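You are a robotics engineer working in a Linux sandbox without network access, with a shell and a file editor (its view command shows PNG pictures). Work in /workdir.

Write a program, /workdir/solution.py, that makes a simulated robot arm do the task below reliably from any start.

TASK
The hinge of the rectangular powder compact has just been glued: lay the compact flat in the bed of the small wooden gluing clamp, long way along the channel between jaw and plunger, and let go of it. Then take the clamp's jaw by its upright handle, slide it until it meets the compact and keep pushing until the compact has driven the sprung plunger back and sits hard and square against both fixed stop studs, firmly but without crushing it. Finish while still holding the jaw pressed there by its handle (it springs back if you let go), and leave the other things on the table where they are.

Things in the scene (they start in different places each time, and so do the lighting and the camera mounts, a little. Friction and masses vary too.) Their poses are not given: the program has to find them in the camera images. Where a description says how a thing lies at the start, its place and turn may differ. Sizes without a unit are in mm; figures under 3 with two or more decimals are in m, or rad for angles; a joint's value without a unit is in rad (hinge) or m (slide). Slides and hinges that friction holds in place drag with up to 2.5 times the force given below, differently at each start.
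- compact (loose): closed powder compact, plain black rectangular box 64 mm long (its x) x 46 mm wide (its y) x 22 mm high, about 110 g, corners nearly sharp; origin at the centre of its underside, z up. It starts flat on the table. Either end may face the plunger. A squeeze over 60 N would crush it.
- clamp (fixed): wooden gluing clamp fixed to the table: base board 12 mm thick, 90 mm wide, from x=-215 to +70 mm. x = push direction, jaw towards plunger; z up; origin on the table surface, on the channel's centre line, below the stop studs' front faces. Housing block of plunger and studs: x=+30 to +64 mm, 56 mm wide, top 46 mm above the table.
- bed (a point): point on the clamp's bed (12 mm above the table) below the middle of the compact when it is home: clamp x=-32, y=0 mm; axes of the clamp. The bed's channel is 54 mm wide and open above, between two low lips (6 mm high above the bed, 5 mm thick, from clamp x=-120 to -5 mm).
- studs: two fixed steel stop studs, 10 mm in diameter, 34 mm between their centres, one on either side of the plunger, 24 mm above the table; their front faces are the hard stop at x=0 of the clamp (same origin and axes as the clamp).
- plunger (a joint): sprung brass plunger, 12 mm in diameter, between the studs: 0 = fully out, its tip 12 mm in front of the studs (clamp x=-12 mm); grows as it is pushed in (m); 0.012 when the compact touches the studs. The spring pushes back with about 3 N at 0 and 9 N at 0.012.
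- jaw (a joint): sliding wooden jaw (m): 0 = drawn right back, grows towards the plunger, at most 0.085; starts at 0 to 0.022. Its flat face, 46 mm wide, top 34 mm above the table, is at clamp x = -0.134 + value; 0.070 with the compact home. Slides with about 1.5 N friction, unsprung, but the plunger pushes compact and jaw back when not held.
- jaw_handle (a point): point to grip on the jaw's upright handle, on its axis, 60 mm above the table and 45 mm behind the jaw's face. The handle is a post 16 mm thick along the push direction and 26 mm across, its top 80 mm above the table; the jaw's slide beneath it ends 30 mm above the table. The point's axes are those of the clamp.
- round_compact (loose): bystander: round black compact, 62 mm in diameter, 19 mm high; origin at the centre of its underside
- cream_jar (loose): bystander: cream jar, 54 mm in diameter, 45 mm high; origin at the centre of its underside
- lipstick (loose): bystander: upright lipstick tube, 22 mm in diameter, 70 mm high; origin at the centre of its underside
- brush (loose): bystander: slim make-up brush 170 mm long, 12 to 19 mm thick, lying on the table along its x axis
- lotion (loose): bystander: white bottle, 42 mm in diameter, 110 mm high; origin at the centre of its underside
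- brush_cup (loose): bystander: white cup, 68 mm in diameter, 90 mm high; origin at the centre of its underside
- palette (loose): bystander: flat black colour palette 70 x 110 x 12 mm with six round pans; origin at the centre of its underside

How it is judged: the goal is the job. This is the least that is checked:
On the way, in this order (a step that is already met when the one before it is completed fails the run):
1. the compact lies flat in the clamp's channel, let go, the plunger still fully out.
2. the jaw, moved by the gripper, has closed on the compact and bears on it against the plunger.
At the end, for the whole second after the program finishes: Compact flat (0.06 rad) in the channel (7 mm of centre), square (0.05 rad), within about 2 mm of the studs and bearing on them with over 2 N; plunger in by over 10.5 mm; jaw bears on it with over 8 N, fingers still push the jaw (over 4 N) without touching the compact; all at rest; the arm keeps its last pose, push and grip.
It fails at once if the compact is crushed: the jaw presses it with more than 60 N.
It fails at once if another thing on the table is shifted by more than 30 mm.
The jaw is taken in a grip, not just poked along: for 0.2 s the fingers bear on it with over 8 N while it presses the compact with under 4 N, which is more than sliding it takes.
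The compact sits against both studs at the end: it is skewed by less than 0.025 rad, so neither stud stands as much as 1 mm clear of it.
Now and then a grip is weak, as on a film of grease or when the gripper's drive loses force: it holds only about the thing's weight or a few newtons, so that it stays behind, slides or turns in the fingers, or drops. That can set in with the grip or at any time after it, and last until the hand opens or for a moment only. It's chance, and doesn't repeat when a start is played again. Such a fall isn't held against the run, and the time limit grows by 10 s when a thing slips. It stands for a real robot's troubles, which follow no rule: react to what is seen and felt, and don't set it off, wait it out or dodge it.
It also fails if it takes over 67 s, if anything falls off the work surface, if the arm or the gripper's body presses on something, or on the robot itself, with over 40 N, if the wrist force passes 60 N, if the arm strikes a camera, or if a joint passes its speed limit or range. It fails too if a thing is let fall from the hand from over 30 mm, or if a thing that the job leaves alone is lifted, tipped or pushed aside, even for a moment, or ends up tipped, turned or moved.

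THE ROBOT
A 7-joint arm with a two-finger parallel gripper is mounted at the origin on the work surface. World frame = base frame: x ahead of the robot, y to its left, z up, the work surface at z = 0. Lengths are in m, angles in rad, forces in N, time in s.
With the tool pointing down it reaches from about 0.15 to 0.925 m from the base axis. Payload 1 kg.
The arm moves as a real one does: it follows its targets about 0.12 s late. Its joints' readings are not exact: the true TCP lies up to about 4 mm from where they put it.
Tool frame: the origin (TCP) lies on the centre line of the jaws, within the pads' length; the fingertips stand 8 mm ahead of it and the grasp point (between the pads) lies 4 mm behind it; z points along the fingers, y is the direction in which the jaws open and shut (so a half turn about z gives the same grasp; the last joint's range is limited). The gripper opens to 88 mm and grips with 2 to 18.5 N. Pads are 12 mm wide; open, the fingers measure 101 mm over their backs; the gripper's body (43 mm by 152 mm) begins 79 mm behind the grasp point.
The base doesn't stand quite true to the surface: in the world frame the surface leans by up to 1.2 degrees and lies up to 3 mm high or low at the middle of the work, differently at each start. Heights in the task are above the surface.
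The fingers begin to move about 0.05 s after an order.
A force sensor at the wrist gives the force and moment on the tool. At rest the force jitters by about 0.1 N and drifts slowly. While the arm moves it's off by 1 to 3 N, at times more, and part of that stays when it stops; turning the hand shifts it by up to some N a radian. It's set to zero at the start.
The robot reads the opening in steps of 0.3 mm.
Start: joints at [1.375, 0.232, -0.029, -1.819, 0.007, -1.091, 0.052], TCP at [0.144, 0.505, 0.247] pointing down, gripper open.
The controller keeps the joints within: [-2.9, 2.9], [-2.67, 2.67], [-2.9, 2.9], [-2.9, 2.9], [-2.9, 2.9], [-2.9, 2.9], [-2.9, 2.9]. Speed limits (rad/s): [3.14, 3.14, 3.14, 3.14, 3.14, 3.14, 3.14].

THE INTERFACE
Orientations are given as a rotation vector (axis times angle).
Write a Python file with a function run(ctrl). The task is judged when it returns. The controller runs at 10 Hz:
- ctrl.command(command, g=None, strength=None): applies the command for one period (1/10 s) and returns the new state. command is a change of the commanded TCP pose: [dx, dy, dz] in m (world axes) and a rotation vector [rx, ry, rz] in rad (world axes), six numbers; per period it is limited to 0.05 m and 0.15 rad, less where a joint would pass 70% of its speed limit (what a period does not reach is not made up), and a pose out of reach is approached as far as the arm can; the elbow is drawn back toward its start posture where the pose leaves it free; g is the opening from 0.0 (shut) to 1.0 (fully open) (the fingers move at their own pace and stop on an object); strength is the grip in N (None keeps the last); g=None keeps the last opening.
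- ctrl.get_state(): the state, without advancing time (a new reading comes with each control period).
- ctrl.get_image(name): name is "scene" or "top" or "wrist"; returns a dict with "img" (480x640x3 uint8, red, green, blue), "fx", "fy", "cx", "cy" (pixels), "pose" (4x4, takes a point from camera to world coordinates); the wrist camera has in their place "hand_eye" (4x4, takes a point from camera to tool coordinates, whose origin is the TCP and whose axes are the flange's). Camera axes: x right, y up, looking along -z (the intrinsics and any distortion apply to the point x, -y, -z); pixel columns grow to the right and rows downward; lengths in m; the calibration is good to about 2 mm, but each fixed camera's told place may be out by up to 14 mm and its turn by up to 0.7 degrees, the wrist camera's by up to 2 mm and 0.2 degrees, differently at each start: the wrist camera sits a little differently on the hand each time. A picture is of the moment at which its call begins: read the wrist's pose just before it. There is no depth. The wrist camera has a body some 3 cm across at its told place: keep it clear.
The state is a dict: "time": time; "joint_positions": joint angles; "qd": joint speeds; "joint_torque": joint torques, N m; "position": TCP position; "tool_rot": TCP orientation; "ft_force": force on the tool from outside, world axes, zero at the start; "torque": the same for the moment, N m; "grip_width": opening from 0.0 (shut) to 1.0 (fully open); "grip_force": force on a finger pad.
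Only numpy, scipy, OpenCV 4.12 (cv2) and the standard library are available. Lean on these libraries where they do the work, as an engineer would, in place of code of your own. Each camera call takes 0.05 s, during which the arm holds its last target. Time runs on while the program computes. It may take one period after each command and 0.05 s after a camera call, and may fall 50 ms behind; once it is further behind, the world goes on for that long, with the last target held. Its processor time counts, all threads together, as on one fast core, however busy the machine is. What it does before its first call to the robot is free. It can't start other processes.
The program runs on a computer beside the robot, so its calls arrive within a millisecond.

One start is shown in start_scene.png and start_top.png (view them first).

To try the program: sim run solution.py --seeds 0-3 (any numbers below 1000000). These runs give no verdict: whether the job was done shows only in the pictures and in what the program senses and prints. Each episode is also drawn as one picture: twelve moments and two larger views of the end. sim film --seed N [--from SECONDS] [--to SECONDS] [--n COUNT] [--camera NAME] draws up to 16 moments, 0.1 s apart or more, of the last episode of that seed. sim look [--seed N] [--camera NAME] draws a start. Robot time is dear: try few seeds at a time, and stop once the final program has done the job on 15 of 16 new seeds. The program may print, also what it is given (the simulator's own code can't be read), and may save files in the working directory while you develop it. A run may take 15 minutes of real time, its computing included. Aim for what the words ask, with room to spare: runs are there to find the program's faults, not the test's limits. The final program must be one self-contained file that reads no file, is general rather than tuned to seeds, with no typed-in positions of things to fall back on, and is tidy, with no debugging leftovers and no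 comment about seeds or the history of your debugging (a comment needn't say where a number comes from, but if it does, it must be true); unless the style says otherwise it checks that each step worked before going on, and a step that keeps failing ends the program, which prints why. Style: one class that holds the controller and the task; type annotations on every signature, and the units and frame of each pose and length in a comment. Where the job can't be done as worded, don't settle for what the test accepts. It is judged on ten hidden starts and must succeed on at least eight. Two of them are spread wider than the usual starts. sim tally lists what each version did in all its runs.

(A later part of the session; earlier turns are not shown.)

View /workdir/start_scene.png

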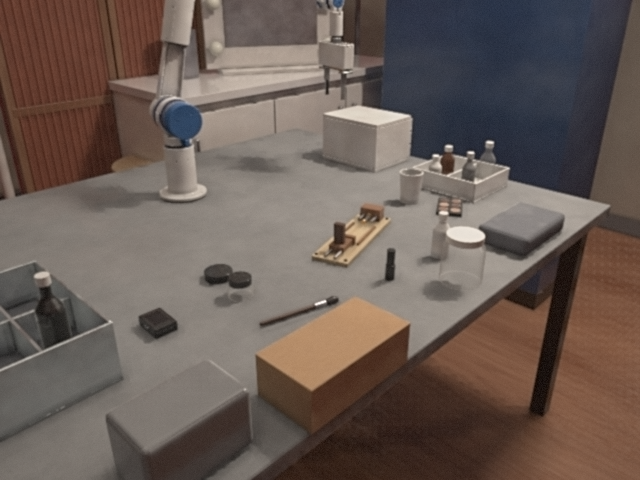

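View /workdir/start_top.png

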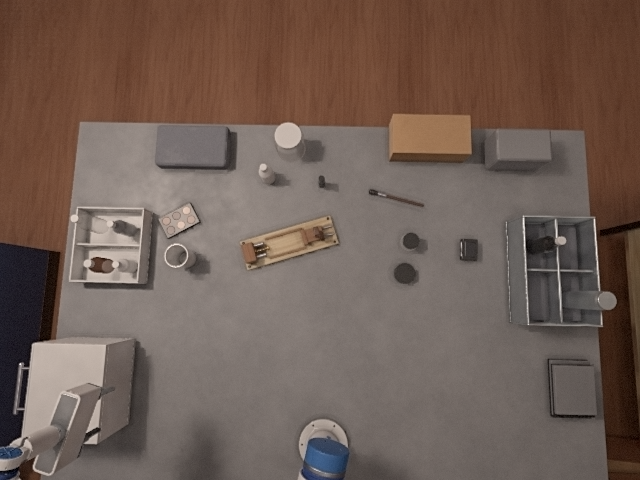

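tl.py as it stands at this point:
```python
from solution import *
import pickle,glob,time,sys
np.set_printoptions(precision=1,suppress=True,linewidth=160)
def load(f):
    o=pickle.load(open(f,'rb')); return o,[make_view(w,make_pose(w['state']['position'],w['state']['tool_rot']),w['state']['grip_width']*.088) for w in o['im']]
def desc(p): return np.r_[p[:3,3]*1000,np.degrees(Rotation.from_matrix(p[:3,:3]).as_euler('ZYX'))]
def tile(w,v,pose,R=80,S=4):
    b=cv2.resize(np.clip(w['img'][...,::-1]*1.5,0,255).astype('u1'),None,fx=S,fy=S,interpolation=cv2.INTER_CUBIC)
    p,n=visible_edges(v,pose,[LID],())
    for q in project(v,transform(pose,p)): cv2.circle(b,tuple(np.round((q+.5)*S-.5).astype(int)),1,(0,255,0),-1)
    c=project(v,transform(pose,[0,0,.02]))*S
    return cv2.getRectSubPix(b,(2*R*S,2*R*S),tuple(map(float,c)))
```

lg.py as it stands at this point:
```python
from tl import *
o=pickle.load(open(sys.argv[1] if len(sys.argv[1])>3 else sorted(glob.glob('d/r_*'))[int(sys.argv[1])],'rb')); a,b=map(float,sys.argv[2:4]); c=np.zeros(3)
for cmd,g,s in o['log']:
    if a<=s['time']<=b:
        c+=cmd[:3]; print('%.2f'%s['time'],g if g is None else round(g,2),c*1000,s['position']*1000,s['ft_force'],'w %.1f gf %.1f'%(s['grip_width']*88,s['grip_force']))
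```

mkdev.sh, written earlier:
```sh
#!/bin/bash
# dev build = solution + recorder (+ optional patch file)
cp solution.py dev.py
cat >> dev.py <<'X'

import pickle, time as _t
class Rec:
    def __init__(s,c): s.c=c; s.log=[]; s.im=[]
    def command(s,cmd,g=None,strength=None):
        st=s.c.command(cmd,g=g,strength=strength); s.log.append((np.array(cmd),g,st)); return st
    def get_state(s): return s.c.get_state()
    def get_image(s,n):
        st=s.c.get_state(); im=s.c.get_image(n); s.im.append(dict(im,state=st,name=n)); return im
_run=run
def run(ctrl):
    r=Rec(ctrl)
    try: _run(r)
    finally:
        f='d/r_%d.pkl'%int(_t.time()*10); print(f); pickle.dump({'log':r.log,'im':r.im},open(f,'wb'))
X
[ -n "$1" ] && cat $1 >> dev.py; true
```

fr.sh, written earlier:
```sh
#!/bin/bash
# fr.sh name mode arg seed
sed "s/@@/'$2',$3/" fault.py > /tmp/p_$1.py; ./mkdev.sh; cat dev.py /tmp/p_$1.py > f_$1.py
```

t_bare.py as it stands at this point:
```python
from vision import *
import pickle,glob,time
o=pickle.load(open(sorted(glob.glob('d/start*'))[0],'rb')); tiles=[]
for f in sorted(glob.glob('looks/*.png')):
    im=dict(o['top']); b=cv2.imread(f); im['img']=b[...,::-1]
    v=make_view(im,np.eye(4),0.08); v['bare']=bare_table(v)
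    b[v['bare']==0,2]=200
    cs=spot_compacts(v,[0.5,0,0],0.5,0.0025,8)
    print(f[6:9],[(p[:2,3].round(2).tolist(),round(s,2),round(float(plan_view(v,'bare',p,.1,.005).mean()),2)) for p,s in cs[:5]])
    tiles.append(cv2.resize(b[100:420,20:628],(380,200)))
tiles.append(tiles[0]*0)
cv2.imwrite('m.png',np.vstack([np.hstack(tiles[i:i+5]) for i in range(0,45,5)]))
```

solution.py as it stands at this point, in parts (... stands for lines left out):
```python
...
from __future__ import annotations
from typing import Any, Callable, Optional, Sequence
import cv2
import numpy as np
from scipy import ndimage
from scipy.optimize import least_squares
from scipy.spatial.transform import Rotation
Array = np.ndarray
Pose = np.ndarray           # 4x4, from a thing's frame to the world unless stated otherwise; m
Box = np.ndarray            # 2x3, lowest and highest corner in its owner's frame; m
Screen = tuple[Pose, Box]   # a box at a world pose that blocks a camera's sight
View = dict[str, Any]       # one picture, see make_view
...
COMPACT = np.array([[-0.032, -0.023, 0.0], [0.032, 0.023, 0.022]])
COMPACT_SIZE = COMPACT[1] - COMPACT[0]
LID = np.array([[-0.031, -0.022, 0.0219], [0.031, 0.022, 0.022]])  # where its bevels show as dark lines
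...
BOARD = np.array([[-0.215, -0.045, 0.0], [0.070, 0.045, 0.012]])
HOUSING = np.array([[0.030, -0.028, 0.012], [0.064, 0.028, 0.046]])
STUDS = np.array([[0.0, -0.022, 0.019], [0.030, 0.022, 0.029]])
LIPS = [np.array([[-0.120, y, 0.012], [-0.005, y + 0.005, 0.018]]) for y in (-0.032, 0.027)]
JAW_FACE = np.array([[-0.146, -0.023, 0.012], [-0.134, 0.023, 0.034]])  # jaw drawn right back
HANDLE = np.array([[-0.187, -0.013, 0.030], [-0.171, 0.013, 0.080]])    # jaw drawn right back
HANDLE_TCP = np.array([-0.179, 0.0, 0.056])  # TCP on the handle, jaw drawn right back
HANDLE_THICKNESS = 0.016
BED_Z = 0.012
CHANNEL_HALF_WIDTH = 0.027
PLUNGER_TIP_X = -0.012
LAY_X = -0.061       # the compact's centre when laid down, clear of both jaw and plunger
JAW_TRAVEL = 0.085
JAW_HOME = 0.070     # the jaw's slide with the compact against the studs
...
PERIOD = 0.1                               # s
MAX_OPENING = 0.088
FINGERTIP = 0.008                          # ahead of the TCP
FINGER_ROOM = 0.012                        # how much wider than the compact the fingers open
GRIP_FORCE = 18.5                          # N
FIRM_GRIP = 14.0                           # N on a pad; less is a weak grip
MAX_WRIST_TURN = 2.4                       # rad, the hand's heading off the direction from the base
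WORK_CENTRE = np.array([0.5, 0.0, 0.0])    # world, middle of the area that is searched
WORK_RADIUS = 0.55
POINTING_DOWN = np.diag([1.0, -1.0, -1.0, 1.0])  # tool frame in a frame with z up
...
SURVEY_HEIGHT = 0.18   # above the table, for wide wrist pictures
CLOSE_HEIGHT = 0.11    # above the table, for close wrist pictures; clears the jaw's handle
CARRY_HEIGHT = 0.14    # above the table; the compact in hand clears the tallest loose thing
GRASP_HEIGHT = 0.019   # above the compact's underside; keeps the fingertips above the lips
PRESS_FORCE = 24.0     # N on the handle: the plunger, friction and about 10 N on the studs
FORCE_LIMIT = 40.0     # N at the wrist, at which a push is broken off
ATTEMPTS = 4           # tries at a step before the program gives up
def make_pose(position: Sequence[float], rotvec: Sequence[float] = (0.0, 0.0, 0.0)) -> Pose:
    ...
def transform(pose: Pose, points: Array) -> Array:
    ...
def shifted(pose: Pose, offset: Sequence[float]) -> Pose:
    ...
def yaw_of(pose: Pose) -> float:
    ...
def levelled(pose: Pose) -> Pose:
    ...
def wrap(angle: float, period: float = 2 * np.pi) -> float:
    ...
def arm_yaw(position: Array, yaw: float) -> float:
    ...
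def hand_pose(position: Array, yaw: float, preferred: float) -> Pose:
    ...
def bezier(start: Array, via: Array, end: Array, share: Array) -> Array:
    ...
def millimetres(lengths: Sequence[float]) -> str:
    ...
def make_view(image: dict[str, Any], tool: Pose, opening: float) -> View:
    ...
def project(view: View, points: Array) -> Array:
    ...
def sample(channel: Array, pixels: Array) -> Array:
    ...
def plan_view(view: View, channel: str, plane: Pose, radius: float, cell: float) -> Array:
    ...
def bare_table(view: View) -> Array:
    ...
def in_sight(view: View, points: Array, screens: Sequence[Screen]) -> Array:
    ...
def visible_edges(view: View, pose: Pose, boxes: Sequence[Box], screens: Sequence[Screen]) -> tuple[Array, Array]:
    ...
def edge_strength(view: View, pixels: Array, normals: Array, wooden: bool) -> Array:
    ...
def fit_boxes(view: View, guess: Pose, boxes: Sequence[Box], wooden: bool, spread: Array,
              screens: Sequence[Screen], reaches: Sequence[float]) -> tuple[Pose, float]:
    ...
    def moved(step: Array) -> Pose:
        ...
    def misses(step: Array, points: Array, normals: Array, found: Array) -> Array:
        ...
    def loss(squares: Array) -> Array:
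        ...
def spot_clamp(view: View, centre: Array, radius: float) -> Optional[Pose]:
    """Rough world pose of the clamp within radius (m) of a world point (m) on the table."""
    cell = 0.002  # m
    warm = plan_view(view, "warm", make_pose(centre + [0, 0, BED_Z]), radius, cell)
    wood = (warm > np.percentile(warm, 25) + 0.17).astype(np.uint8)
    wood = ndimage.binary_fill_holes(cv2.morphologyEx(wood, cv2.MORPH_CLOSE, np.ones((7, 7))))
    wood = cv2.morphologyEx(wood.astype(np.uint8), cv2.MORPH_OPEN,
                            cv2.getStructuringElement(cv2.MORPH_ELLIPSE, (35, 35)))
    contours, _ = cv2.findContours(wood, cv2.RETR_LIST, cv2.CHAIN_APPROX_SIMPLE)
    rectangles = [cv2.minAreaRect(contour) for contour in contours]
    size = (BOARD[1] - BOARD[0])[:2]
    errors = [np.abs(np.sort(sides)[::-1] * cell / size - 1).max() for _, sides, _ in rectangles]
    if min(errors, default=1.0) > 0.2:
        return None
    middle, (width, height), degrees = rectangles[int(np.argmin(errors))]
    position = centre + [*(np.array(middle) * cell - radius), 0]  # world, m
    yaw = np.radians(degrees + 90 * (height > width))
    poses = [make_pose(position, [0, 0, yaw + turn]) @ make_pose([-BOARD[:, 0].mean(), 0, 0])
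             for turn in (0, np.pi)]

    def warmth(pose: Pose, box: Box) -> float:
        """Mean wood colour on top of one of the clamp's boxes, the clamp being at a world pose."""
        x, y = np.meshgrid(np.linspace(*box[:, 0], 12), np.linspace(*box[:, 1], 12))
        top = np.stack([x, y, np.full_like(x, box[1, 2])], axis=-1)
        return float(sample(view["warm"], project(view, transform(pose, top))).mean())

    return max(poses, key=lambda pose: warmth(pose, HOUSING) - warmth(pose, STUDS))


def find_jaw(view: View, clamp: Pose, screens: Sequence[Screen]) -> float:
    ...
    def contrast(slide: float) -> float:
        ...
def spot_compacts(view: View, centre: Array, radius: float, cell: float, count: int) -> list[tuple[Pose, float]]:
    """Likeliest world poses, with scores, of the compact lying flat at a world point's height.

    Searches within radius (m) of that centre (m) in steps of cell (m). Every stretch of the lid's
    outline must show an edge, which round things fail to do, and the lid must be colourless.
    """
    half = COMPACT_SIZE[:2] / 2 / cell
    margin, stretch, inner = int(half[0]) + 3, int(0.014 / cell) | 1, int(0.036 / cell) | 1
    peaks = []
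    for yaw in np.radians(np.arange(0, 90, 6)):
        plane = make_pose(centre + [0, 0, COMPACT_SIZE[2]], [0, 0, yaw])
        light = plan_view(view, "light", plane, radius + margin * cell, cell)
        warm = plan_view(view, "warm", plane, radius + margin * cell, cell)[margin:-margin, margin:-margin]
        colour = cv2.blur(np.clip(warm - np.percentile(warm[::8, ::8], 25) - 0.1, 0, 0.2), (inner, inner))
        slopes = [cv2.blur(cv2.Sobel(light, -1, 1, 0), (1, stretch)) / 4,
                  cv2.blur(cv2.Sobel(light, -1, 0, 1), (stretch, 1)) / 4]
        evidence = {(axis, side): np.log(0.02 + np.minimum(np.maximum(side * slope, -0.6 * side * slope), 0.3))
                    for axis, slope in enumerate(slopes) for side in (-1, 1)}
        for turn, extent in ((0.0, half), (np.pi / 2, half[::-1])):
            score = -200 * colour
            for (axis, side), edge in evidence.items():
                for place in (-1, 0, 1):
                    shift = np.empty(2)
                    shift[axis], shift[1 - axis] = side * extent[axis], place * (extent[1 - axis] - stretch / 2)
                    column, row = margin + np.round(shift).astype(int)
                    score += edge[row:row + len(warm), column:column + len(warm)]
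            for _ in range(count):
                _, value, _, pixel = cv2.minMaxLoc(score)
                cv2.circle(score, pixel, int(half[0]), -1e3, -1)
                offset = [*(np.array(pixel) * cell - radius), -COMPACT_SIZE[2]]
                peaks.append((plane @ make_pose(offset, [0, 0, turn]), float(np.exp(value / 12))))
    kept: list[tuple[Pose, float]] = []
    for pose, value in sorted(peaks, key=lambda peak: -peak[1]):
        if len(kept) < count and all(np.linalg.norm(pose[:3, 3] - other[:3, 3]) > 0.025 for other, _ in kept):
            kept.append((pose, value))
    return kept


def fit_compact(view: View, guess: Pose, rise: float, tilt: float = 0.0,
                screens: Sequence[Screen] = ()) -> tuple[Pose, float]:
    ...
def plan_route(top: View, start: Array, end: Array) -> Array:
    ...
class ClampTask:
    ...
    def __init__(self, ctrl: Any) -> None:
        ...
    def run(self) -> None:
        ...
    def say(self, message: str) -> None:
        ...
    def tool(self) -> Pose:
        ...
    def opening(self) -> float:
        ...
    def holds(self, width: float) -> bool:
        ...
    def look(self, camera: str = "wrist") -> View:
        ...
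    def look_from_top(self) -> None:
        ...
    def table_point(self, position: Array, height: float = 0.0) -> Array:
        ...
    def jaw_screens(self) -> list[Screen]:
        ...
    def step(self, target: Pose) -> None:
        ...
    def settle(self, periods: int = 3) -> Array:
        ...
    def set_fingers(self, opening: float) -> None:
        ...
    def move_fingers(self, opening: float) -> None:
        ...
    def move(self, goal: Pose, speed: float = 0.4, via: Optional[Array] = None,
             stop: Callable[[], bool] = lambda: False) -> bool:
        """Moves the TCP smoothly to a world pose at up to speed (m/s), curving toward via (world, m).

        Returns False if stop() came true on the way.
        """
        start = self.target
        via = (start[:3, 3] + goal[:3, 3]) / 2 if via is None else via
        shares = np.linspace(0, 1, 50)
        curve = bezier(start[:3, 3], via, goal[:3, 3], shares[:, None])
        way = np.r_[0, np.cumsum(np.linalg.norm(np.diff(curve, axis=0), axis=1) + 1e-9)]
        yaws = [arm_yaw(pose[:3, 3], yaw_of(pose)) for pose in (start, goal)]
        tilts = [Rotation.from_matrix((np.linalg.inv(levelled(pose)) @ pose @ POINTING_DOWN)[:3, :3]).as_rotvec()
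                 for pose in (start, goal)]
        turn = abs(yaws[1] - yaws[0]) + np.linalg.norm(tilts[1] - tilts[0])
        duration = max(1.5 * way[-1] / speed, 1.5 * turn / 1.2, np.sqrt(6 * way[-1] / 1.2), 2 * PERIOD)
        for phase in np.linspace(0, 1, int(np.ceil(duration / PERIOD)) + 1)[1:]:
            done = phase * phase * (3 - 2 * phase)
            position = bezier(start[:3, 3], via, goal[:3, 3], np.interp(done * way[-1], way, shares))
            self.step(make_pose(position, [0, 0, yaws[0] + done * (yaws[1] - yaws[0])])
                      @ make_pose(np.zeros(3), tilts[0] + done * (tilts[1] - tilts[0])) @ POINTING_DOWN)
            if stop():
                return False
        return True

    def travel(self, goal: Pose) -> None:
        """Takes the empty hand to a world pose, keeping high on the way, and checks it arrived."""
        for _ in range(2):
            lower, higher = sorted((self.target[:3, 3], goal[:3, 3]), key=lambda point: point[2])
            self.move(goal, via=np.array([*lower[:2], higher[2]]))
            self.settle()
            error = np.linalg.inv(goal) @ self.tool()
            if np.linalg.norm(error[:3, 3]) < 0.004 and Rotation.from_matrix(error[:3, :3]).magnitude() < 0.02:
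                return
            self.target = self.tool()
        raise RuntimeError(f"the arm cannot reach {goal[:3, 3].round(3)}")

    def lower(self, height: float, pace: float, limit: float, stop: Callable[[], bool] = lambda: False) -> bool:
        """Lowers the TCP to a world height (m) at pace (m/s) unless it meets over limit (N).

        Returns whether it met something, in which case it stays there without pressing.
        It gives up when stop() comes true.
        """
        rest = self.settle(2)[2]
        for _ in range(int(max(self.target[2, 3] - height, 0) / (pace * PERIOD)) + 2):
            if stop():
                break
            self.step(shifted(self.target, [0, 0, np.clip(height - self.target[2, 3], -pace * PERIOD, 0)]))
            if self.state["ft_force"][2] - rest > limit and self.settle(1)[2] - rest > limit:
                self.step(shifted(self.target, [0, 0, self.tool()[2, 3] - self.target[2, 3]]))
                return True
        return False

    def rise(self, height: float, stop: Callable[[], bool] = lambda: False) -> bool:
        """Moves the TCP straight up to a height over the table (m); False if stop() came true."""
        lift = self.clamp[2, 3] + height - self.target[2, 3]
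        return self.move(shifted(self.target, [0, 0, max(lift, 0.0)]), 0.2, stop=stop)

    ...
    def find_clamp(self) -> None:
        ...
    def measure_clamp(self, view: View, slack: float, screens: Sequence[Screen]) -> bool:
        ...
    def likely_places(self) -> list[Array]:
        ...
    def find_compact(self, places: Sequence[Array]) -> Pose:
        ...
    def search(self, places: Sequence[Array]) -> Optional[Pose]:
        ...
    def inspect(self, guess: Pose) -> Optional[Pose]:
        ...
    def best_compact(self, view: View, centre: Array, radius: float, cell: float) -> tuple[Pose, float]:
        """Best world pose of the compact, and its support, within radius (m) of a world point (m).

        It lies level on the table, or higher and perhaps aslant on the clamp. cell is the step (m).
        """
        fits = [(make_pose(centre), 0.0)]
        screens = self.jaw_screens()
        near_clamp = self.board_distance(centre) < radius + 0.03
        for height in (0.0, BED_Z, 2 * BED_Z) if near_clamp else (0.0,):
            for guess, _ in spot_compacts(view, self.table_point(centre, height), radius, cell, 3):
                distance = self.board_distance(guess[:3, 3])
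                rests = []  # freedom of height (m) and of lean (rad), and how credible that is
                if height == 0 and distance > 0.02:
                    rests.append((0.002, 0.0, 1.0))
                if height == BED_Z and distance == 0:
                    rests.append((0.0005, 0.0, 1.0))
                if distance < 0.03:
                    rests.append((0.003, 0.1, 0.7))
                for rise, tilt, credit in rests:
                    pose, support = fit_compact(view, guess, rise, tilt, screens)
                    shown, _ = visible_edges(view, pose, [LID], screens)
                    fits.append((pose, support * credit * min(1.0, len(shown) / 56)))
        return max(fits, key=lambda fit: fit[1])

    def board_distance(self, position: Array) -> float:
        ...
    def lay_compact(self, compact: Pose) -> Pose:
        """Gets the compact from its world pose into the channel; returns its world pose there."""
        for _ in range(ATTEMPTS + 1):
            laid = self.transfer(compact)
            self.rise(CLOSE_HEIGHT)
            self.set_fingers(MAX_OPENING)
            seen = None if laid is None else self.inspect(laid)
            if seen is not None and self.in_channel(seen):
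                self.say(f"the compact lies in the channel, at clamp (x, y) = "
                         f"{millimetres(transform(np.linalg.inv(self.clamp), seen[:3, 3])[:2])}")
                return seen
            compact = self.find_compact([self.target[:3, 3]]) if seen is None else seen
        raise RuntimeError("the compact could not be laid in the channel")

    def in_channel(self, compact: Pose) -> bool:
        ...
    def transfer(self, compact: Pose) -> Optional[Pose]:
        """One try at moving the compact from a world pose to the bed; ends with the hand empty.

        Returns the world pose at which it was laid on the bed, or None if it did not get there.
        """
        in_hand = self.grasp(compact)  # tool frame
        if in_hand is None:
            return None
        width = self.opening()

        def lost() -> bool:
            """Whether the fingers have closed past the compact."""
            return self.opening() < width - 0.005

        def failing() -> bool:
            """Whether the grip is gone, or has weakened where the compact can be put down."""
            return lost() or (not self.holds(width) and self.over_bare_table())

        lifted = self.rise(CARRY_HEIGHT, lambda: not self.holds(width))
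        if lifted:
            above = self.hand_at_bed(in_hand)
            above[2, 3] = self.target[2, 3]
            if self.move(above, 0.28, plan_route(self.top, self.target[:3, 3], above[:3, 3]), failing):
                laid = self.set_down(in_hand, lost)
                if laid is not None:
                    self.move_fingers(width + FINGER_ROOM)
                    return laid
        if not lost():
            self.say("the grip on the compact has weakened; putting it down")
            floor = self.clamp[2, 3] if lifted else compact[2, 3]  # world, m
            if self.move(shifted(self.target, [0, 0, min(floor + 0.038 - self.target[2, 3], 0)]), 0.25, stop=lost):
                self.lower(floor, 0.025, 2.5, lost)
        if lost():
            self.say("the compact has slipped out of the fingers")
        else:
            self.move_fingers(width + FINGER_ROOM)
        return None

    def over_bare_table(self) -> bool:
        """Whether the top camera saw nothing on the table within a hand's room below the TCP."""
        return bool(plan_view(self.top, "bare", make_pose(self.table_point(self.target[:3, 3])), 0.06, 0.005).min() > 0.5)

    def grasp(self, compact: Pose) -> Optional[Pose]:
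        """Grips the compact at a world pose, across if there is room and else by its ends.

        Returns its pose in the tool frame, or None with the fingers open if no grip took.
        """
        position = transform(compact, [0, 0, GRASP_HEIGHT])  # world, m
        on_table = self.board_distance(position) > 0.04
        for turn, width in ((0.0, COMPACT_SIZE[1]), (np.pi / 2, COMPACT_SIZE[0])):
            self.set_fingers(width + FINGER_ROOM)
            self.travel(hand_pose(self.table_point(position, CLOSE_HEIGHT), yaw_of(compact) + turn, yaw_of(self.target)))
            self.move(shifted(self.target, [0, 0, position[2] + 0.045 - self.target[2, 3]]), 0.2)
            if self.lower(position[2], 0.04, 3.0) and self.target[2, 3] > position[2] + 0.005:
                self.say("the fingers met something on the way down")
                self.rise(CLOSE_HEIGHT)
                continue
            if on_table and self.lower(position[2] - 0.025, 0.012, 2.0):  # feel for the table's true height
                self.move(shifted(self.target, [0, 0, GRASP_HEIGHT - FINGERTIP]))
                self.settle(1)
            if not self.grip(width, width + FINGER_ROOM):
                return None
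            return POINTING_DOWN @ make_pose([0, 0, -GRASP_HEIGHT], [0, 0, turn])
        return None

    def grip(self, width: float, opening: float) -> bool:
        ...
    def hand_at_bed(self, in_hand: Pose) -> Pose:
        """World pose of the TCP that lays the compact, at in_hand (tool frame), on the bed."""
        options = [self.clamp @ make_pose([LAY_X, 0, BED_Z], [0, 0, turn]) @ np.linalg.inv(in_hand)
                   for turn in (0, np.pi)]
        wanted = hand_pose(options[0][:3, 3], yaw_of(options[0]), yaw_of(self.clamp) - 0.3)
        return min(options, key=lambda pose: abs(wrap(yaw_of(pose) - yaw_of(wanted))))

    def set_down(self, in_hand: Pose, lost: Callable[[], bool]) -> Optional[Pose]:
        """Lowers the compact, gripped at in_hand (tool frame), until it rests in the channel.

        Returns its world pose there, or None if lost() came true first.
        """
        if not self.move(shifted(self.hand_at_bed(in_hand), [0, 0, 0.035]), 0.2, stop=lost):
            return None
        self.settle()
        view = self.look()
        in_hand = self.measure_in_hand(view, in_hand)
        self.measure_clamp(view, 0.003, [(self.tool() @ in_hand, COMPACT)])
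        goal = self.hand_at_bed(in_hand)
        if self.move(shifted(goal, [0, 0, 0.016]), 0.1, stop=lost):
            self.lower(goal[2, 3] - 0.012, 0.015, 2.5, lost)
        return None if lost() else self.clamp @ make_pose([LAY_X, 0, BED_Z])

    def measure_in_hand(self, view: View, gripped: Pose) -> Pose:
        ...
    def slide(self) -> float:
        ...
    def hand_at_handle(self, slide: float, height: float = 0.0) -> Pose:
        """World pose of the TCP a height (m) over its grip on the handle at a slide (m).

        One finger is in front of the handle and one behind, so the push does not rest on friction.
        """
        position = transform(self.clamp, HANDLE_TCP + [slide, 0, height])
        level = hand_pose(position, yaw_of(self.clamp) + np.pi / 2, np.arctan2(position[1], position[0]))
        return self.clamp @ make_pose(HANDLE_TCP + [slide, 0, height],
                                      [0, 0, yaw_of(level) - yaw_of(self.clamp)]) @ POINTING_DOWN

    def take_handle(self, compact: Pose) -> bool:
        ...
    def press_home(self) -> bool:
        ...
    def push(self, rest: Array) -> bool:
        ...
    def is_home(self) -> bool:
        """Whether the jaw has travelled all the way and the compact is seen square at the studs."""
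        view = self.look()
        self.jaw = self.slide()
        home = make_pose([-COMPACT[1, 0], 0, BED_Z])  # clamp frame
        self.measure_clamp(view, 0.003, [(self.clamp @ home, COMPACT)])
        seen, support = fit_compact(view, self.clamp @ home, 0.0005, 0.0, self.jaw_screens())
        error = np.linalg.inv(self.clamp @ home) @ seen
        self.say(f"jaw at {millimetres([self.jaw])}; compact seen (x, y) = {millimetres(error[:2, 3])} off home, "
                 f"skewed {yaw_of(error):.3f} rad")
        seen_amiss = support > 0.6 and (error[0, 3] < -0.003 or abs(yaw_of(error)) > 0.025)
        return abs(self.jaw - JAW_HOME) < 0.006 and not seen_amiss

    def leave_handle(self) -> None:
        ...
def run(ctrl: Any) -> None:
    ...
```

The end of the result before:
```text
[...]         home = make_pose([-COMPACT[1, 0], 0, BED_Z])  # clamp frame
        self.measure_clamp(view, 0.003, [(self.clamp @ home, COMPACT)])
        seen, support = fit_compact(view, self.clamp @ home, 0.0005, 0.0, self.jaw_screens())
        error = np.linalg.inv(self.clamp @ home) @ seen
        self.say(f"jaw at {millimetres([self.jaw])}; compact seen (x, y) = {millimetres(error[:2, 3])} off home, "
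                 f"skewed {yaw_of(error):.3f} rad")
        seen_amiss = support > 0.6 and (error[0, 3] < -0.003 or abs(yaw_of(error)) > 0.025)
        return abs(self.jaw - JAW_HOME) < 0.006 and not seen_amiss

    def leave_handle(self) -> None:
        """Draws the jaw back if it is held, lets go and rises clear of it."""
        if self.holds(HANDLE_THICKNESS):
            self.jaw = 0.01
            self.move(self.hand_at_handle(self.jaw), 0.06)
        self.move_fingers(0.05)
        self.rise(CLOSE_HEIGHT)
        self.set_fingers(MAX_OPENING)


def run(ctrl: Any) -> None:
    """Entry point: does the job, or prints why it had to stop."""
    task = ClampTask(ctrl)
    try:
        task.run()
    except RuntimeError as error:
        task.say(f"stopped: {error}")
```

```bash
cd /workdir; python3 - <<'E'
s=open('solution.py').read()
def rep(a,b):
    global s
    assert a in s,a
    s=s.replace(a,b)
rep('''        return bool(plan_view(self.top, "bare", make_pose(self.table_point(self.target[:3, 3])), 0.06, 0.005).min() > 0.5)
''','''        below = make_pose(self.table_point(self.target[:3, 3]))  # world
        return bool(plan_view(self.top, "bare", below, 0.06, 0.005).min() > 0.5)
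''')
rep('''            self.travel(hand_pose(self.table_point(position, CLOSE_HEIGHT), yaw_of(compact) + turn, yaw_of(self.target)))
''','''            self.travel(hand_pose(above, yaw_of(compact) + turn, yaw_of(self.target)))
''')
rep('''        on_table = self.board''','''        above = self.table_point(position, CLOSE_HEIGHT)     # world, m
        on_table = self.board''')
rep('self.say(f"the compact lies in the channel, at clamp (x, y) = "','self.say("the compact lies in the channel, at clamp (x, y) = "')
rep("warm > np.percentile(warm, 25) + 0.17","warm > 0.17")
rep("np.clip(warm - np.percentile(warm[::8, ::8], 25) - 0.1, 0, 0.2)","np.clip(warm - 0.1, 0, 0.2)")
rep("wanted = hand_pose(options[0][:3, 3], yaw_of(options[0]), yaw_of(self.clamp) - 0.3)","preferred = yaw_of(self.clamp) - 0.3  # world, rad: the camera toward the plunger, or else outward\n        wanted = hand_pose(options[0][:3, 3], yaw_of(options[0]), preferred)")
rep("        width = self.opening()\n","        width = self.opening()  # m\n")
rep("            above = self.hand_at_bed(in_hand)\n","            above = self.hand_at_bed(in_hand)  # world\n")
rep("        goal = self.hand_at_bed(in_hand)\n","        goal = self.hand_at_bed(in_hand)  # world\n")
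rep("error = np.linalg.inv(self.clamp @ home) @ seen\n","error = np.linalg.inv(self.clamp @ home) @ seen  # frame of the compact at home\n")
rep("error = np.linalg.inv(goal) @ self.tool()\n","error = np.linalg.inv(goal) @ self.tool()  # the goal's frame\n")
rep("position = transform(self.clamp, HANDLE_TCP + [slide, 0, height])\n","position = transform(self.clamp, HANDLE_TCP + [slide, 0, height])  # world, m\n")
rep("        start = self.target\n","        start = self.target  # world\n")
rep("        lift = self.clamp[2, 3] + height - self.target[2, 3]\n","        lift = self.clamp[2, 3] + height - self.target[2, 3]  # m\n")
rep("    def lower(self","    def lower(self")
rep("len(shown) / 56)","len(shown) / 56)")
rep("                    fits.append((pose, support * credit * min(1.0, len(shown) / 56)))","                    fits.append((pose, support * credit * min(1.0, len(shown) / 56)))  # less if half hidden")
open('solution.py','w').write(s)
E
awk 'length>120{print FILENAME": "FNR": "length}' solution.py
python3 - <<'E'
from tl import *
o=pickle.load(open(sorted(glob.glob('d/start*'))[0],'rb'))
class C:
    def get_state(s): return o['state']
for f in sorted(glob.glob('looks/*.png')):
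    im=dict(o['top']); im['img']=cv2.imread(f)[...,::-1]; T=ClampTask(C()); T.top=make_view(im,T.tool(),.088); T.top['bare']=bare_table(T.top)
    c=spot_clamp(T.top,WORK_CENTRE,WORK_RADIUS)
    print(f[6:9],None if c is None else (c[:2,3]*1000,round(np.degrees(yaw_of(c)))),[tuple((p[:2]*100).round().astype(int).tolist()) for p in T.likely_places()])
E
cat > /tmp/len.py <<'E'

_low=ClampTask.lower
def _l(self,h,pace,limit,stop=lambda:False):
    if pace==0.04 and not hasattr(self,'b'): self.b=1; return True
    return _low(self,h,pace,limit,stop)
ClampTask.lower=_l
E
./mkdev.sh /tmp/len.py; cp dev.py f_e.py; sim run f_e.py --seeds 5; ./fr.sh f drop 0.085; sim run f_f.py --seeds 7;  ./fr.sh g weak 0.3; sim run f_g.py --seeds 8
```

```text
t01 (array([616.4, 296.7]), 110) [(45, -12), (53, -31), (63, -20), (51, 46)]
t02 (array([521. , 293.5]), 69) [(56, -17), (44, -15), (53, -33), (49, 43)]
t03 (array([571.3, 109.3]), 91) [(57, -22), (53, -36), (46, -19), (79, 23)]
t04 (array([561.8, 254.5]), 69) [(46, -20), (46, -8), (63, -19), (20, -65)]
t05 (array([685.8, 143. ]), 79) [(55, -36), (62, -22), (44, -17), (46, 45)]
t06 (array([428.7, 252. ]), 82) [(47, -24), (60, -18), (51, -13), (46, 53)]
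t07 (array([652.9, 192.6]), 74) [(49, -21), (49, -32), (35, -8), (50, 46)]
t08 (array([542.3, 290.7]), 100) [(49, -34), (60, -21), (43, -21), (48, 49)]
t10 (array([591.6, 221. ]), 71) [(62, -19), (57, -27), (46, -15), (50, 52)]
t11 (array([550.9,  86.8]), 68) [(51, -25), (51, -38), (64, -17), (23, -66)]
t12 (array([535.7, 278.7]), 74) [(66, -17), (46, -13), (10, -58), (49, 51)]
t13 (array([535.6, 360.5]), 78) [(48, -27), (61, -23), (55, -37), (46, 44)]
t14 (array([659.6, 282.6]), 104) [(68, -17), (43, -15), (54, -29), (12, -60)]
t15 (array([568.7, 340.7]), 67) [(57, -30), (42, -19), (62, -56)]
t16 (array([593.2, 192. ]), 83) [(49, -42), (39, -22), (62, -20), (11, -64)]
t17 (array([605.1, 208.1]), 82) [(50, -25), (53, -35), (42, -24), (50, 42)]
t18 (array([623.4, 175.5]), 68) [(59, -39), (64, -21), (46, -21)]
t19 (array([535.1, 267.2]), 69) [(58, -12), (11, -59), (18, -59), (42, -39)]
t20 (array([497. , 238.5]), 90) [(56, -28), (45, -19), (47, -33), (55, 48)]
t21 (array([504. , 272.4]), 71) [(52, -31), (57, -19), (41, -18), (46, 51)]
t22 (array([643.6, 269.2]), 96) [(54, -17), (51, -39), (41, -23), (44, 45)]
t23 (array([557.2, 127.5]), 70) [(52, -34), (55, -14), (61, -21), (52, 47)]
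t24 (array([483.9, 142.2]), 88) [(43, -23), (62, -21), (51, 42), (48, -16)]
t25 (array([631.6, 153.8]), 84) [(62, -27), (49, -18), (56, -35), (48, 52)]
t26 (array([614.8, 215.4]), 97) [(59, -28), (48, -16), (63, -19), (59, 45)]
t27 (array([509.6,  91.4]), 79) [(63, -24), (48, -21), (54, 43), (53, 40)]
t28 (array([469.3, 279.2]), 67) [(58, -23), (61, -34), (41, -20), (9, -62)]
t29 (array([487.3, 115.6]), 79) [(57, -26), (40, -24), (61, -18), (44, 43)]
t30 (array([483.1, 190. ]), 95) [(66, -10), (47, -20), (10, -63), (18, -62)]
t31 (array([510.7, 148.5]), 86) [(40, -19), (28, -29), (61, -16), (50, 51)]
t32 (array([636.6, 181.4]), 82) [(52, -24), (58, -34), (62, -19), (47, 41)]
t33 (array([479.9, 269.8]), 76) [(65, -18), (49, -22), (49, -35), (58, 46)]
t34 (array([573.7, 253.2]), 94) [(46, -25), (44, -35), (59, -17)]
t35 (array([607.6, 123.9]), 110) [(43, -32), (43, -23), (61, -18), (22, -67)]
t36 (array([496.9, 220.1]), 83) [(52, -25), (62, -18), (46, -14), (51, 49)]
t37 (array([666.8, 216.7]), 99) [(47, -24), (51, -36), (41, -18), (49, 42)]
t38 (array([461.7, 107.4]), 94) [(51, -30), (56, -38), (59, -19), (61, -56)]
t39 (array([554.6, 302.6]), 81) [(46, -15), (49, -33), (65, -24)]
t40 (array([574.4, 236.2]), 69) [(46, -40), (57, -27), (44, -20), (46, 53)]
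t41 (array([549.1, 345. ]), 104) [(63, -9), (48, -19), (56, -36), (80, -19)]
t42 (array([637.8, 268.1]), 95) [(56, -14), (50, -29), (43, -17), (53, 52)]
t43 (array([559. , 181.2]), 104) [(56, -20), (55, -31), (45, -18), (55, 46)]
t44 (array([514.1, 233.9]), 112) [(47, -21), (57, -23), (57, -10), (43, 56)]
t45 (array([545. , 167.6]), 103) [(50, -35), (51, -12), (63, -23)]
seed 5: ran (39.21 s, 0.61 s of it while the program computed)
  peaks (forces smoothed over 0.04 s; joint_speed as a share of its limit): {'wrist_N': 22.88, 'joint_speed': 0.34}
  printed:
    [  3.2 s] clamp at 687.6, 125.4, -0.6 mm, heading 1.39 rad
    [  8.4 s] compact at 555.7, -391.6, -6.7 mm, 98% of its outline seen
    [  9.7 s] the fingers met something on the way down
    [ 27.8 s] compact at 675.0, 65.6, 10.7 mm, 70% of its outline seen
    [ 27.8 s] the compact lies in the channel, at clamp (x, y) = -60.3, 1.2 mm
    [ 37.8 s] pushing with 22.9 N
    [ 37.8 s] jaw at 70.2 mm; compact seen (x, y) = 2.6, -0.8 mm off home, skewed 0.002 rad
    [ 37.9 s] the compact is held against the studs
    d/r_17992182365.pkl
seed 5 drawn, picture: /workdir/pics/film_20_5.png
1 run
seed 7: stopped at 67.00 s: out of time (67.0 s, 2.13 s of it while the program computed)
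  peaks (forces smoothed over 0.04 s; joint_speed as a share of its limit): {'wrist_N': 24.32, 'joint_speed': 0.35}
  printed:
    [  2.9 s] clamp at 653.0, 198.8, 5.1 mm, heading 1.34 rad
    [  6.4 s] compact at 514.0, -203.9, -0.7 mm, 100% of its outline seen
    FAULT drop 14.775 [0.573 0.159 0.146]
    [ 15.2 s] the compact has slipped out of the fingers
    [ 17.7 s] compact at 577.5, 185.4, 1.8 mm, 71% of its outline seen
    [ 27.6 s] compact at 641.0, 140.7, 16.1 mm, 95% of its outline seen
    [ 27.6 s] the compact lies in the channel, at clamp (x, y) = -58.9, -1.6 mm
    [ 37.5 s] pushing with 24.1 N
    [ 37.5 s] jaw at 69.0 mm; compact seen (x, y) = 1.4, -2.1 mm off home, skewed -0.028 rad
    [ 44.7 s] compact at 646.4, 156.7, 15.5 mm, 85% of its outline seen
    [ 57.9 s] compact at 639.8, 138.6, 16.1 mm, 100% of its outline seen
    [ 57.9 s] the compact lies in the channel, at clamp (x, y) = -61.1, -1.0 mm
    d/r_17992182850.pkl
seed 7 drawn, picture: /workdir/pics/film_21_7.png
1 run
seed 8: ran (34.79 s, 0.59 s of it while the program computed)
  peaks (forces smoothed over 0.04 s; joint_speed as a share of its limit): {'wrist_N': 24.83, 'joint_speed': 0.38}
  printed:
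    [  2.6 s] clamp at 537.2, 256.3, 0.5 mm, heading 1.79 rad
    [  8.1 s] compact at 517.5, -381.3, -1.0 mm, 97% of its outline seen
    FAULT weak 15.8417 [ 0.478 -0.075  0.141]
    [ 22.5 s] compact at 548.5, 196.4, 11.1 mm, 69% of its outline seen
    [ 22.5 s] the compact lies in the channel, at clamp (x, y) = -60.5, 1.4 mm
    [ 31.8 s] pushing with 23.8 N
    [ 31.8 s] jaw at 69.4 mm; compact seen (x, y) = 1.0, -1.4 mm off home, skewed -0.007 rad
    [ 32.0 s] the compact is held against the studs
    after [23.2, 23.3, 23.8, 23.7, 23.6, 23.6, 23.6, 23.8, 23.8, 23.8, 23.7, 23.7, 23.8, 23.7, 23.7]
    d/r_17992183088.pkl
seed 8 drawn, picture: /workdir/pics/film_22_8.png
1 run
```

```bash
cd /workdir; python3 lg.py d/r_17992183088.pkl 15.6 17.5; python3 - <<'E'
from tl import *
T=[]
for f in sorted(glob.glob('d/r_*')):
    o,V=load(f)
    for w,v in zip(o['im'],V):
        if 14<w['state']['grip_width']*88<18 and f[-15:-4] in ('17992182850','17992182365','17992178933','17992180498'):
            T.append(cv2.resize(np.clip(w['img'][200:400,0:320,::-1]*1.5,0,255).astype('u1'),None,fx=3,fy=3,interpolation=cv2.INTER_CUBIC)); print(f,w['state']['time'])
cv2.imwrite('m.png',np.vstack([np.hstack(T[:2]),np.hstack(T[2:4])]))
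E
```

View /workdir/m.png

```text
15.64 None [-2.4 25.7 -0. ] [ 482.2 -126.5  141.2] [0.3 1.8 0.3] w 45.6 gf 18.5
15.74 None [-4.6 51.7  0. ] [ 479.8 -100.8  141.2] [ 0.3  0.3 -1.5] w 45.6 gf 18.5
15.84 None [-6.4 77.7 -0. ] [477.6 -74.9 141.2] [-0.8 -0.1 -1.2] w 45.6 gf 18.5
15.94 None [ -7.7 103.6   0. ] [475.8 -49.1 141.2] [ 0.3  0.1 -0.6] w 45.9 gf 4.0
16.04 None [ -8.6 129.1  -0. ] [474.4 -23.3 141.3] [-0.9 -0.5 -0.5] w 45.9 gf 4.0
16.14 None [ -8.9 154.2  -0. ] [473.5   2.3 141.3] [-0.6  1.2 -1.2] w 45.9 gf 4.0
16.24 None [ -8.5 178.6  -0. ] [473.2  27.3 141.3] [-0.1 -0.2 -0.6] w 45.9 gf 4.0
16.34 None [ -7.3 202.2  -0. ] [472.7  51.6 141.5] [ 0.3  0.5 -0.8] w 45.9 gf 4.0
16.44 None [ -5.2 224.8  -0. ] [473.4  75.1 141.6] [-0.4  0.6 -1.1] w 45.9 gf 4.0
16.54 None [ -2.1 246.1  -0. ] [475.4  97.8 141.7] [-0.4  0.3 -1.3] w 45.9 gf 4.0
16.64 None [  2.2 265.9  -0. ] [478.3 119.2 141.7] [-0.5  0.1 -1.5] w 45.9 gf 4.0
16.74 None [  8.1 283.7  -0. ] [482.5 139.1 141.7] [ 0.5  0.6 -0.5] w 45.9 gf 4.0
16.84 None [ 15.8 299.1  -0. ] [488.2 157.2 141.8] [ 0.2 -0.1 -1.1] w 45.9 gf 4.0
16.94 None [ 25.5 311.1  -0. ] [495.5 172.9 141.8] [ 0.4  1.2 -0.3] w 45.9 gf 4.0
17.04 None [ 36.6 318.6  -0. ] [504.8 185.3 141.8] [0.2 0.4 0.2] w 45.9 gf 4.0
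17.14 None [ 47.5 321.6  -0. ] [515.2 194.7 141.9] [ 0.5  0.8 -0.5] w 45.9 gf 4.0
17.24 None [ 56.6 321.7  -0. ] [525.7 199.7 141.9] [0.  0.2 0.3] w 45.9 gf 4.0
17.34 None [ 63.3 320.7  -0. ] [535.  200.4 141.8] [ 0.6  0.5 -0.6] w 45.9 gf 4.0
17.44 None [ 67.3 319.8  -0. ] [542.1 199.6 141.8] [ 0.6 -0.2 -0.6] w 45.9 gf 4.0
d/r_17992178933.pkl 32.6417
d/r_17992180498.pkl 27.4667
d/r_17992182365.pkl 37.7583
d/r_17992182850.pkl 37.4667
```

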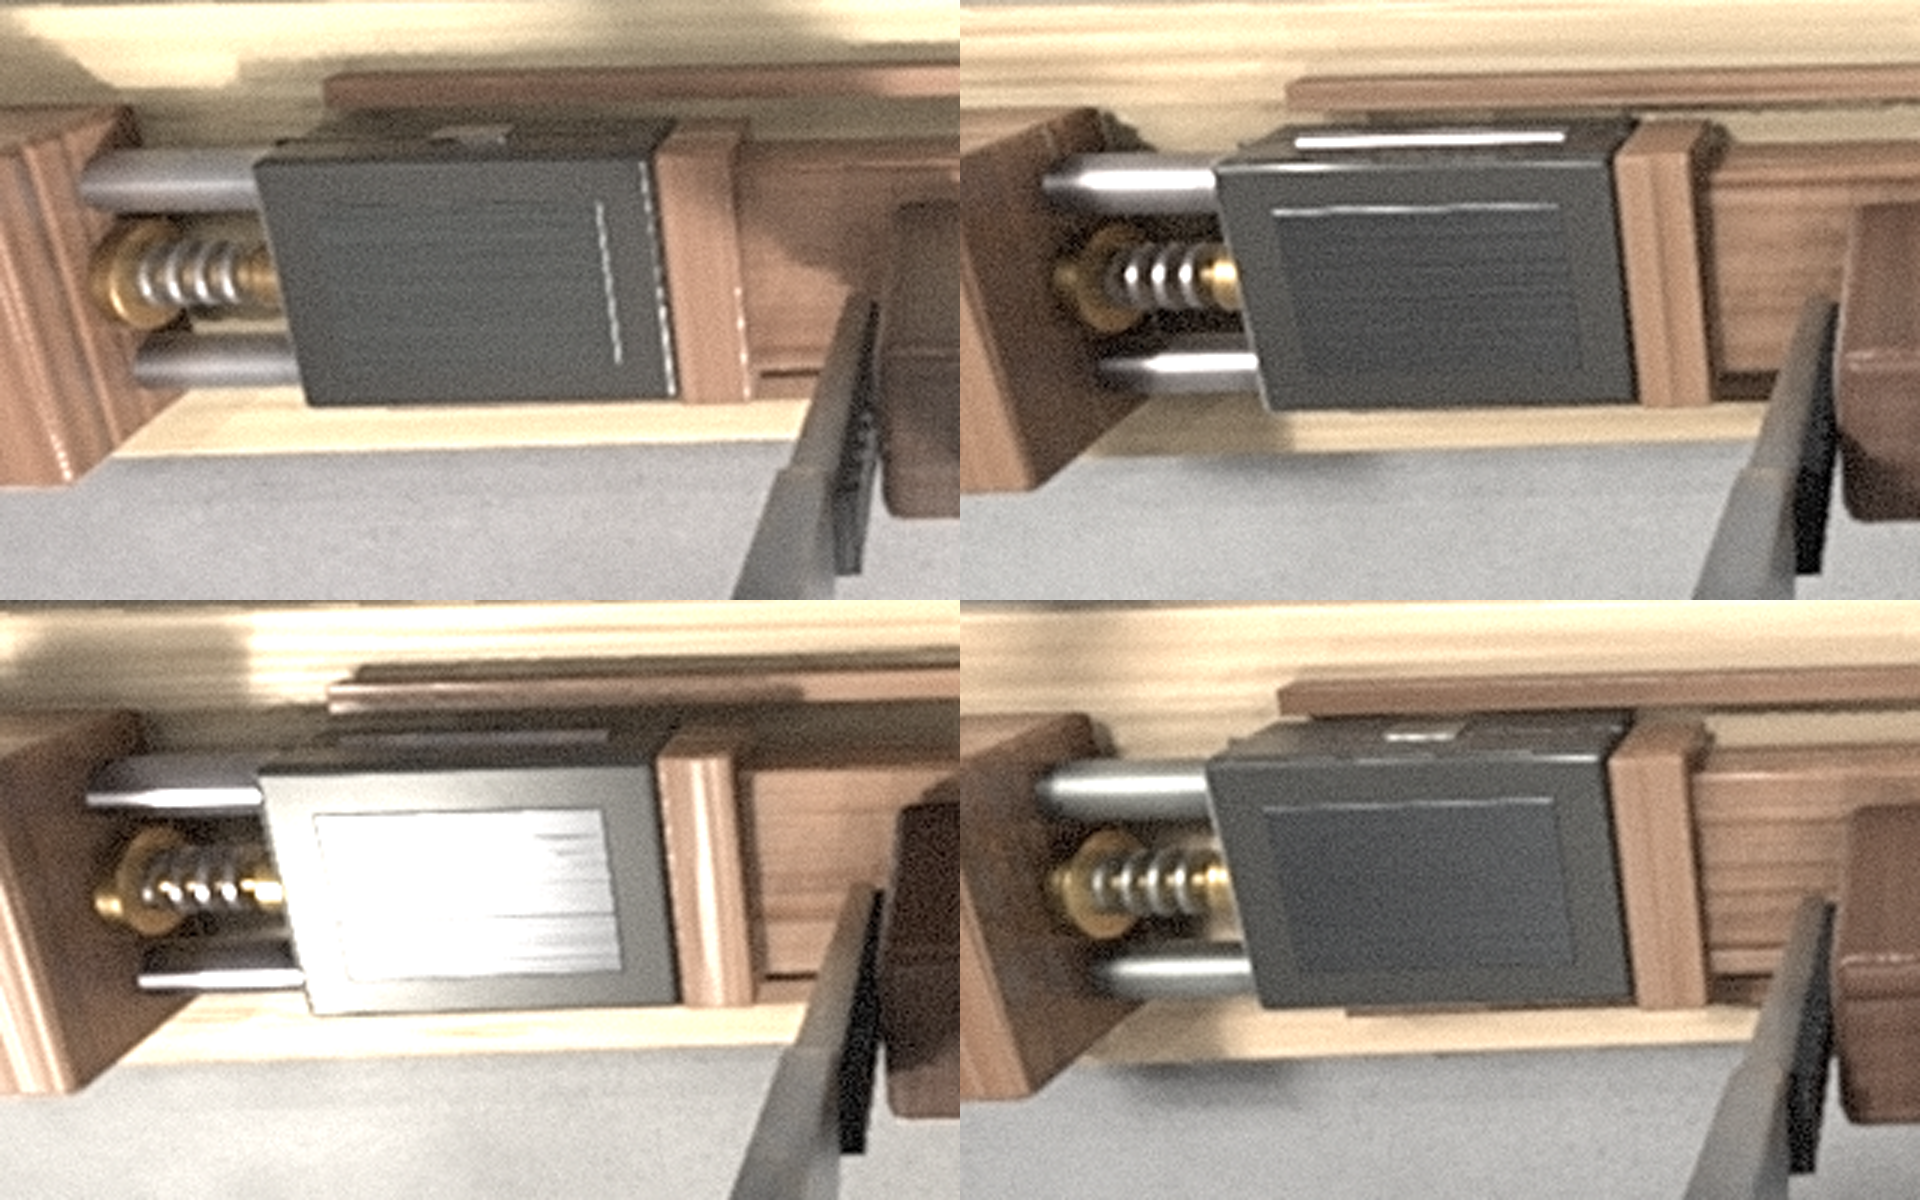

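```bash
cd /workdir; cat > t5.py <<'E'
from tl import *
class C:
    def __init__(s,st): s.st=st
    def get_state(s): return s.st
for f in sorted(glob.glob('d/r_*'))[1:]:
    o,V=load(f); T=ClampTask(C(o['im'][0]['state']))
    ends=[i for i,w in enumerate(o['im']) if 14<w['state']['grip_width']*88<18]
    if not ends: continue
    i=ends[0]; r=spot_clamp(V[0],WORK_CENTRE,WORK_RADIUS); T.clamp=spot_clamp(V[1],transform(r,[-.07,0,0]),.22); T.measure_clamp(V[1],.02,[])
    home=make_pose([-.032,0,.012]); T.measure_clamp(V[i-1],.003,[(T.clamp@make_pose([-.06,0,.012]),COMPACT)]); c0=T.clamp.copy(); T.jaw=.07
    ok=T.measure_clamp(V[i],.003,[(T.clamp@home,COMPACT)]); H=T.clamp@home
    out=[]
    for dy in (0,-.002,.002):
        p,s=fit_compact(V[i],H@make_pose([0,dy,0]),.0005,0,T.jaw_screens()); e=np.linalg.inv(H)@p; out.append('%.1f %.1f %.3f s%.2f'%(e[0,3]*1e3,e[1,3]*1e3,yaw_of(e),s))
    p,s=fit_boxes(V[i],H,[LID],False,np.array([.005,.005,.002,0,0,.1]),T.jaw_screens(),(5,3,2,2)); e=np.linalg.inv(H)@p
    print(f[-9:-4],ok,desc(np.linalg.inv(c0)@T.clamp),out,'%.1f %.1f %.3f s%.2f'%(e[0,3]*1e3,e[1,3]*1e3,yaw_of(e),s))
o,V=load('d/r_17992183088.pkl'); V[0]['bare']=bare_table(V[0])
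print([ (y,round(float(plan_view(V[0],'bare',make_pose([.475,y,0]),.06,.005).mean()),3)) for y in (-.1,-.075,-.05,-.025,0,.05)])
E
python3 t5.py
```

```text
76056 True [-1.   1.3 -0.5  0.1  0.2  0.2] ['1.9 3.2 -0.005 s0.81', '1.9 -3.2 0.002 s0.70', '1.8 3.2 -0.005 s0.75'] 0.9 2.1 -0.002 s0.98
77240 True [-0.9  1.4 -1.4  0.1  0.4  0.1] ['2.0 -0.8 -0.001 s0.90', '2.0 -0.8 -0.001 s0.92', '2.0 -0.8 -0.001 s0.90'] 2.3 -0.6 -0.003 s0.93
77278 True [-0.3  1.5  0.2 -0.   0.1 -0.2] ['1.3 -1.4 -0.007 s0.97', '1.2 -1.4 -0.006 s0.97', '1.2 -1.4 -0.006 s0.97'] 1.0 -1.7 -0.006 s0.97
78903 True [-0.3  1.3 -0.4  0.1  0.2 -0.1] ['1.4 -1.7 -0.001 s0.95', '1.4 -1.7 -0.001 s0.95', '1.4 -1.7 -0.001 s0.95'] 1.4 -1.8 -0.001 s0.94
78912 True [-0.8  1.2 -1.1 -0.   0.1  0. ] ['1.4 -1.7 -0.001 s1.00', '1.4 -1.7 -0.001 s1.00', '1.4 -1.7 -0.001 s1.00'] 1.5 -1.6 -0.002 s1.00
78916 True [-1.2  1.8 -1.4  0.   0.2  0.5] ['2.8 -1.0 -0.001 s0.89', '2.8 -1.0 -0.001 s0.94', '2.8 -1.0 -0.001 s0.94'] 2.3 -1.5 -0.002 s0.94
78933 True [-1.4  1.3 -1.1 -0.1 -0.   0.2] ['3.0 -1.3 -0.009 s0.89', '3.0 -1.3 -0.009 s0.89', '3.0 -1.3 -0.009 s0.89'] 2.4 -1.8 -0.004 s0.95
79837 True [-0.4  0.9  0.1 -0.1 -0.1  0.5] ['1.2 -1.1 -0.005 s0.91', '1.1 -1.1 -0.004 s0.91', '1.2 -1.1 -0.004 s0.91'] 1.1 -1.2 -0.005 s0.89
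80219 True [-0.7  1.5  0.  -0.  -0.1  0.2] ['2.1 -1.9 -0.004 s0.98', '2.1 -1.9 -0.004 s0.98', '2.1 -1.9 -0.004 s0.98'] 2.1 -1.8 -0.004 s0.98
80498 True [-0.7  1.1 -0.  -0.1 -0.1 -0.3] ['1.7 -1.4 -0.008 s0.86', '1.7 -1.4 -0.008 s0.86', '1.7 -1.4 -0.008 s0.86'] 1.3 -1.9 -0.009 s0.84
80793 True [-0.9  1.3 -0.9  0.   0.2  0.3] ['1.5 -2.3 -0.006 s0.96', '1.5 -2.3 -0.007 s0.96', '1.5 -2.3 -0.006 s0.96'] 1.1 -2.7 -0.005 s0.99
82365 True [-1.5  1.8 -1.2 -0.  -0.1  0.4] ['2.7 -0.7 0.002 s0.83', '2.7 -0.7 0.002 s0.83', '2.7 -0.7 0.002 s0.84'] 2.2 -1.4 0.003 s0.89
82850 True [-0.5  0.8 -0.  -0.1 -0.1 -0. ] ['1.5 -1.8 -0.032 s0.67', '1.3 -2.9 -0.006 s0.84', '1.5 -1.9 -0.030 s0.67'] 1.6 -0.6 -0.003 s0.78
83088 True [-0.2  1.4 -1.6  0.1  0.4  0.1] ['0.7 -1.4 -0.007 s1.00', '0.7 -1.4 -0.007 s1.00', '0.7 -1.4 -0.008 s1.00'] 0.8 -1.4 -0.007 s1.00
[(-0.1, 1.0), (-0.075, 1.0), (-0.05, 1.0), (-0.025, 0.989), (0, 0.967), (0.05, 0.893)]
```

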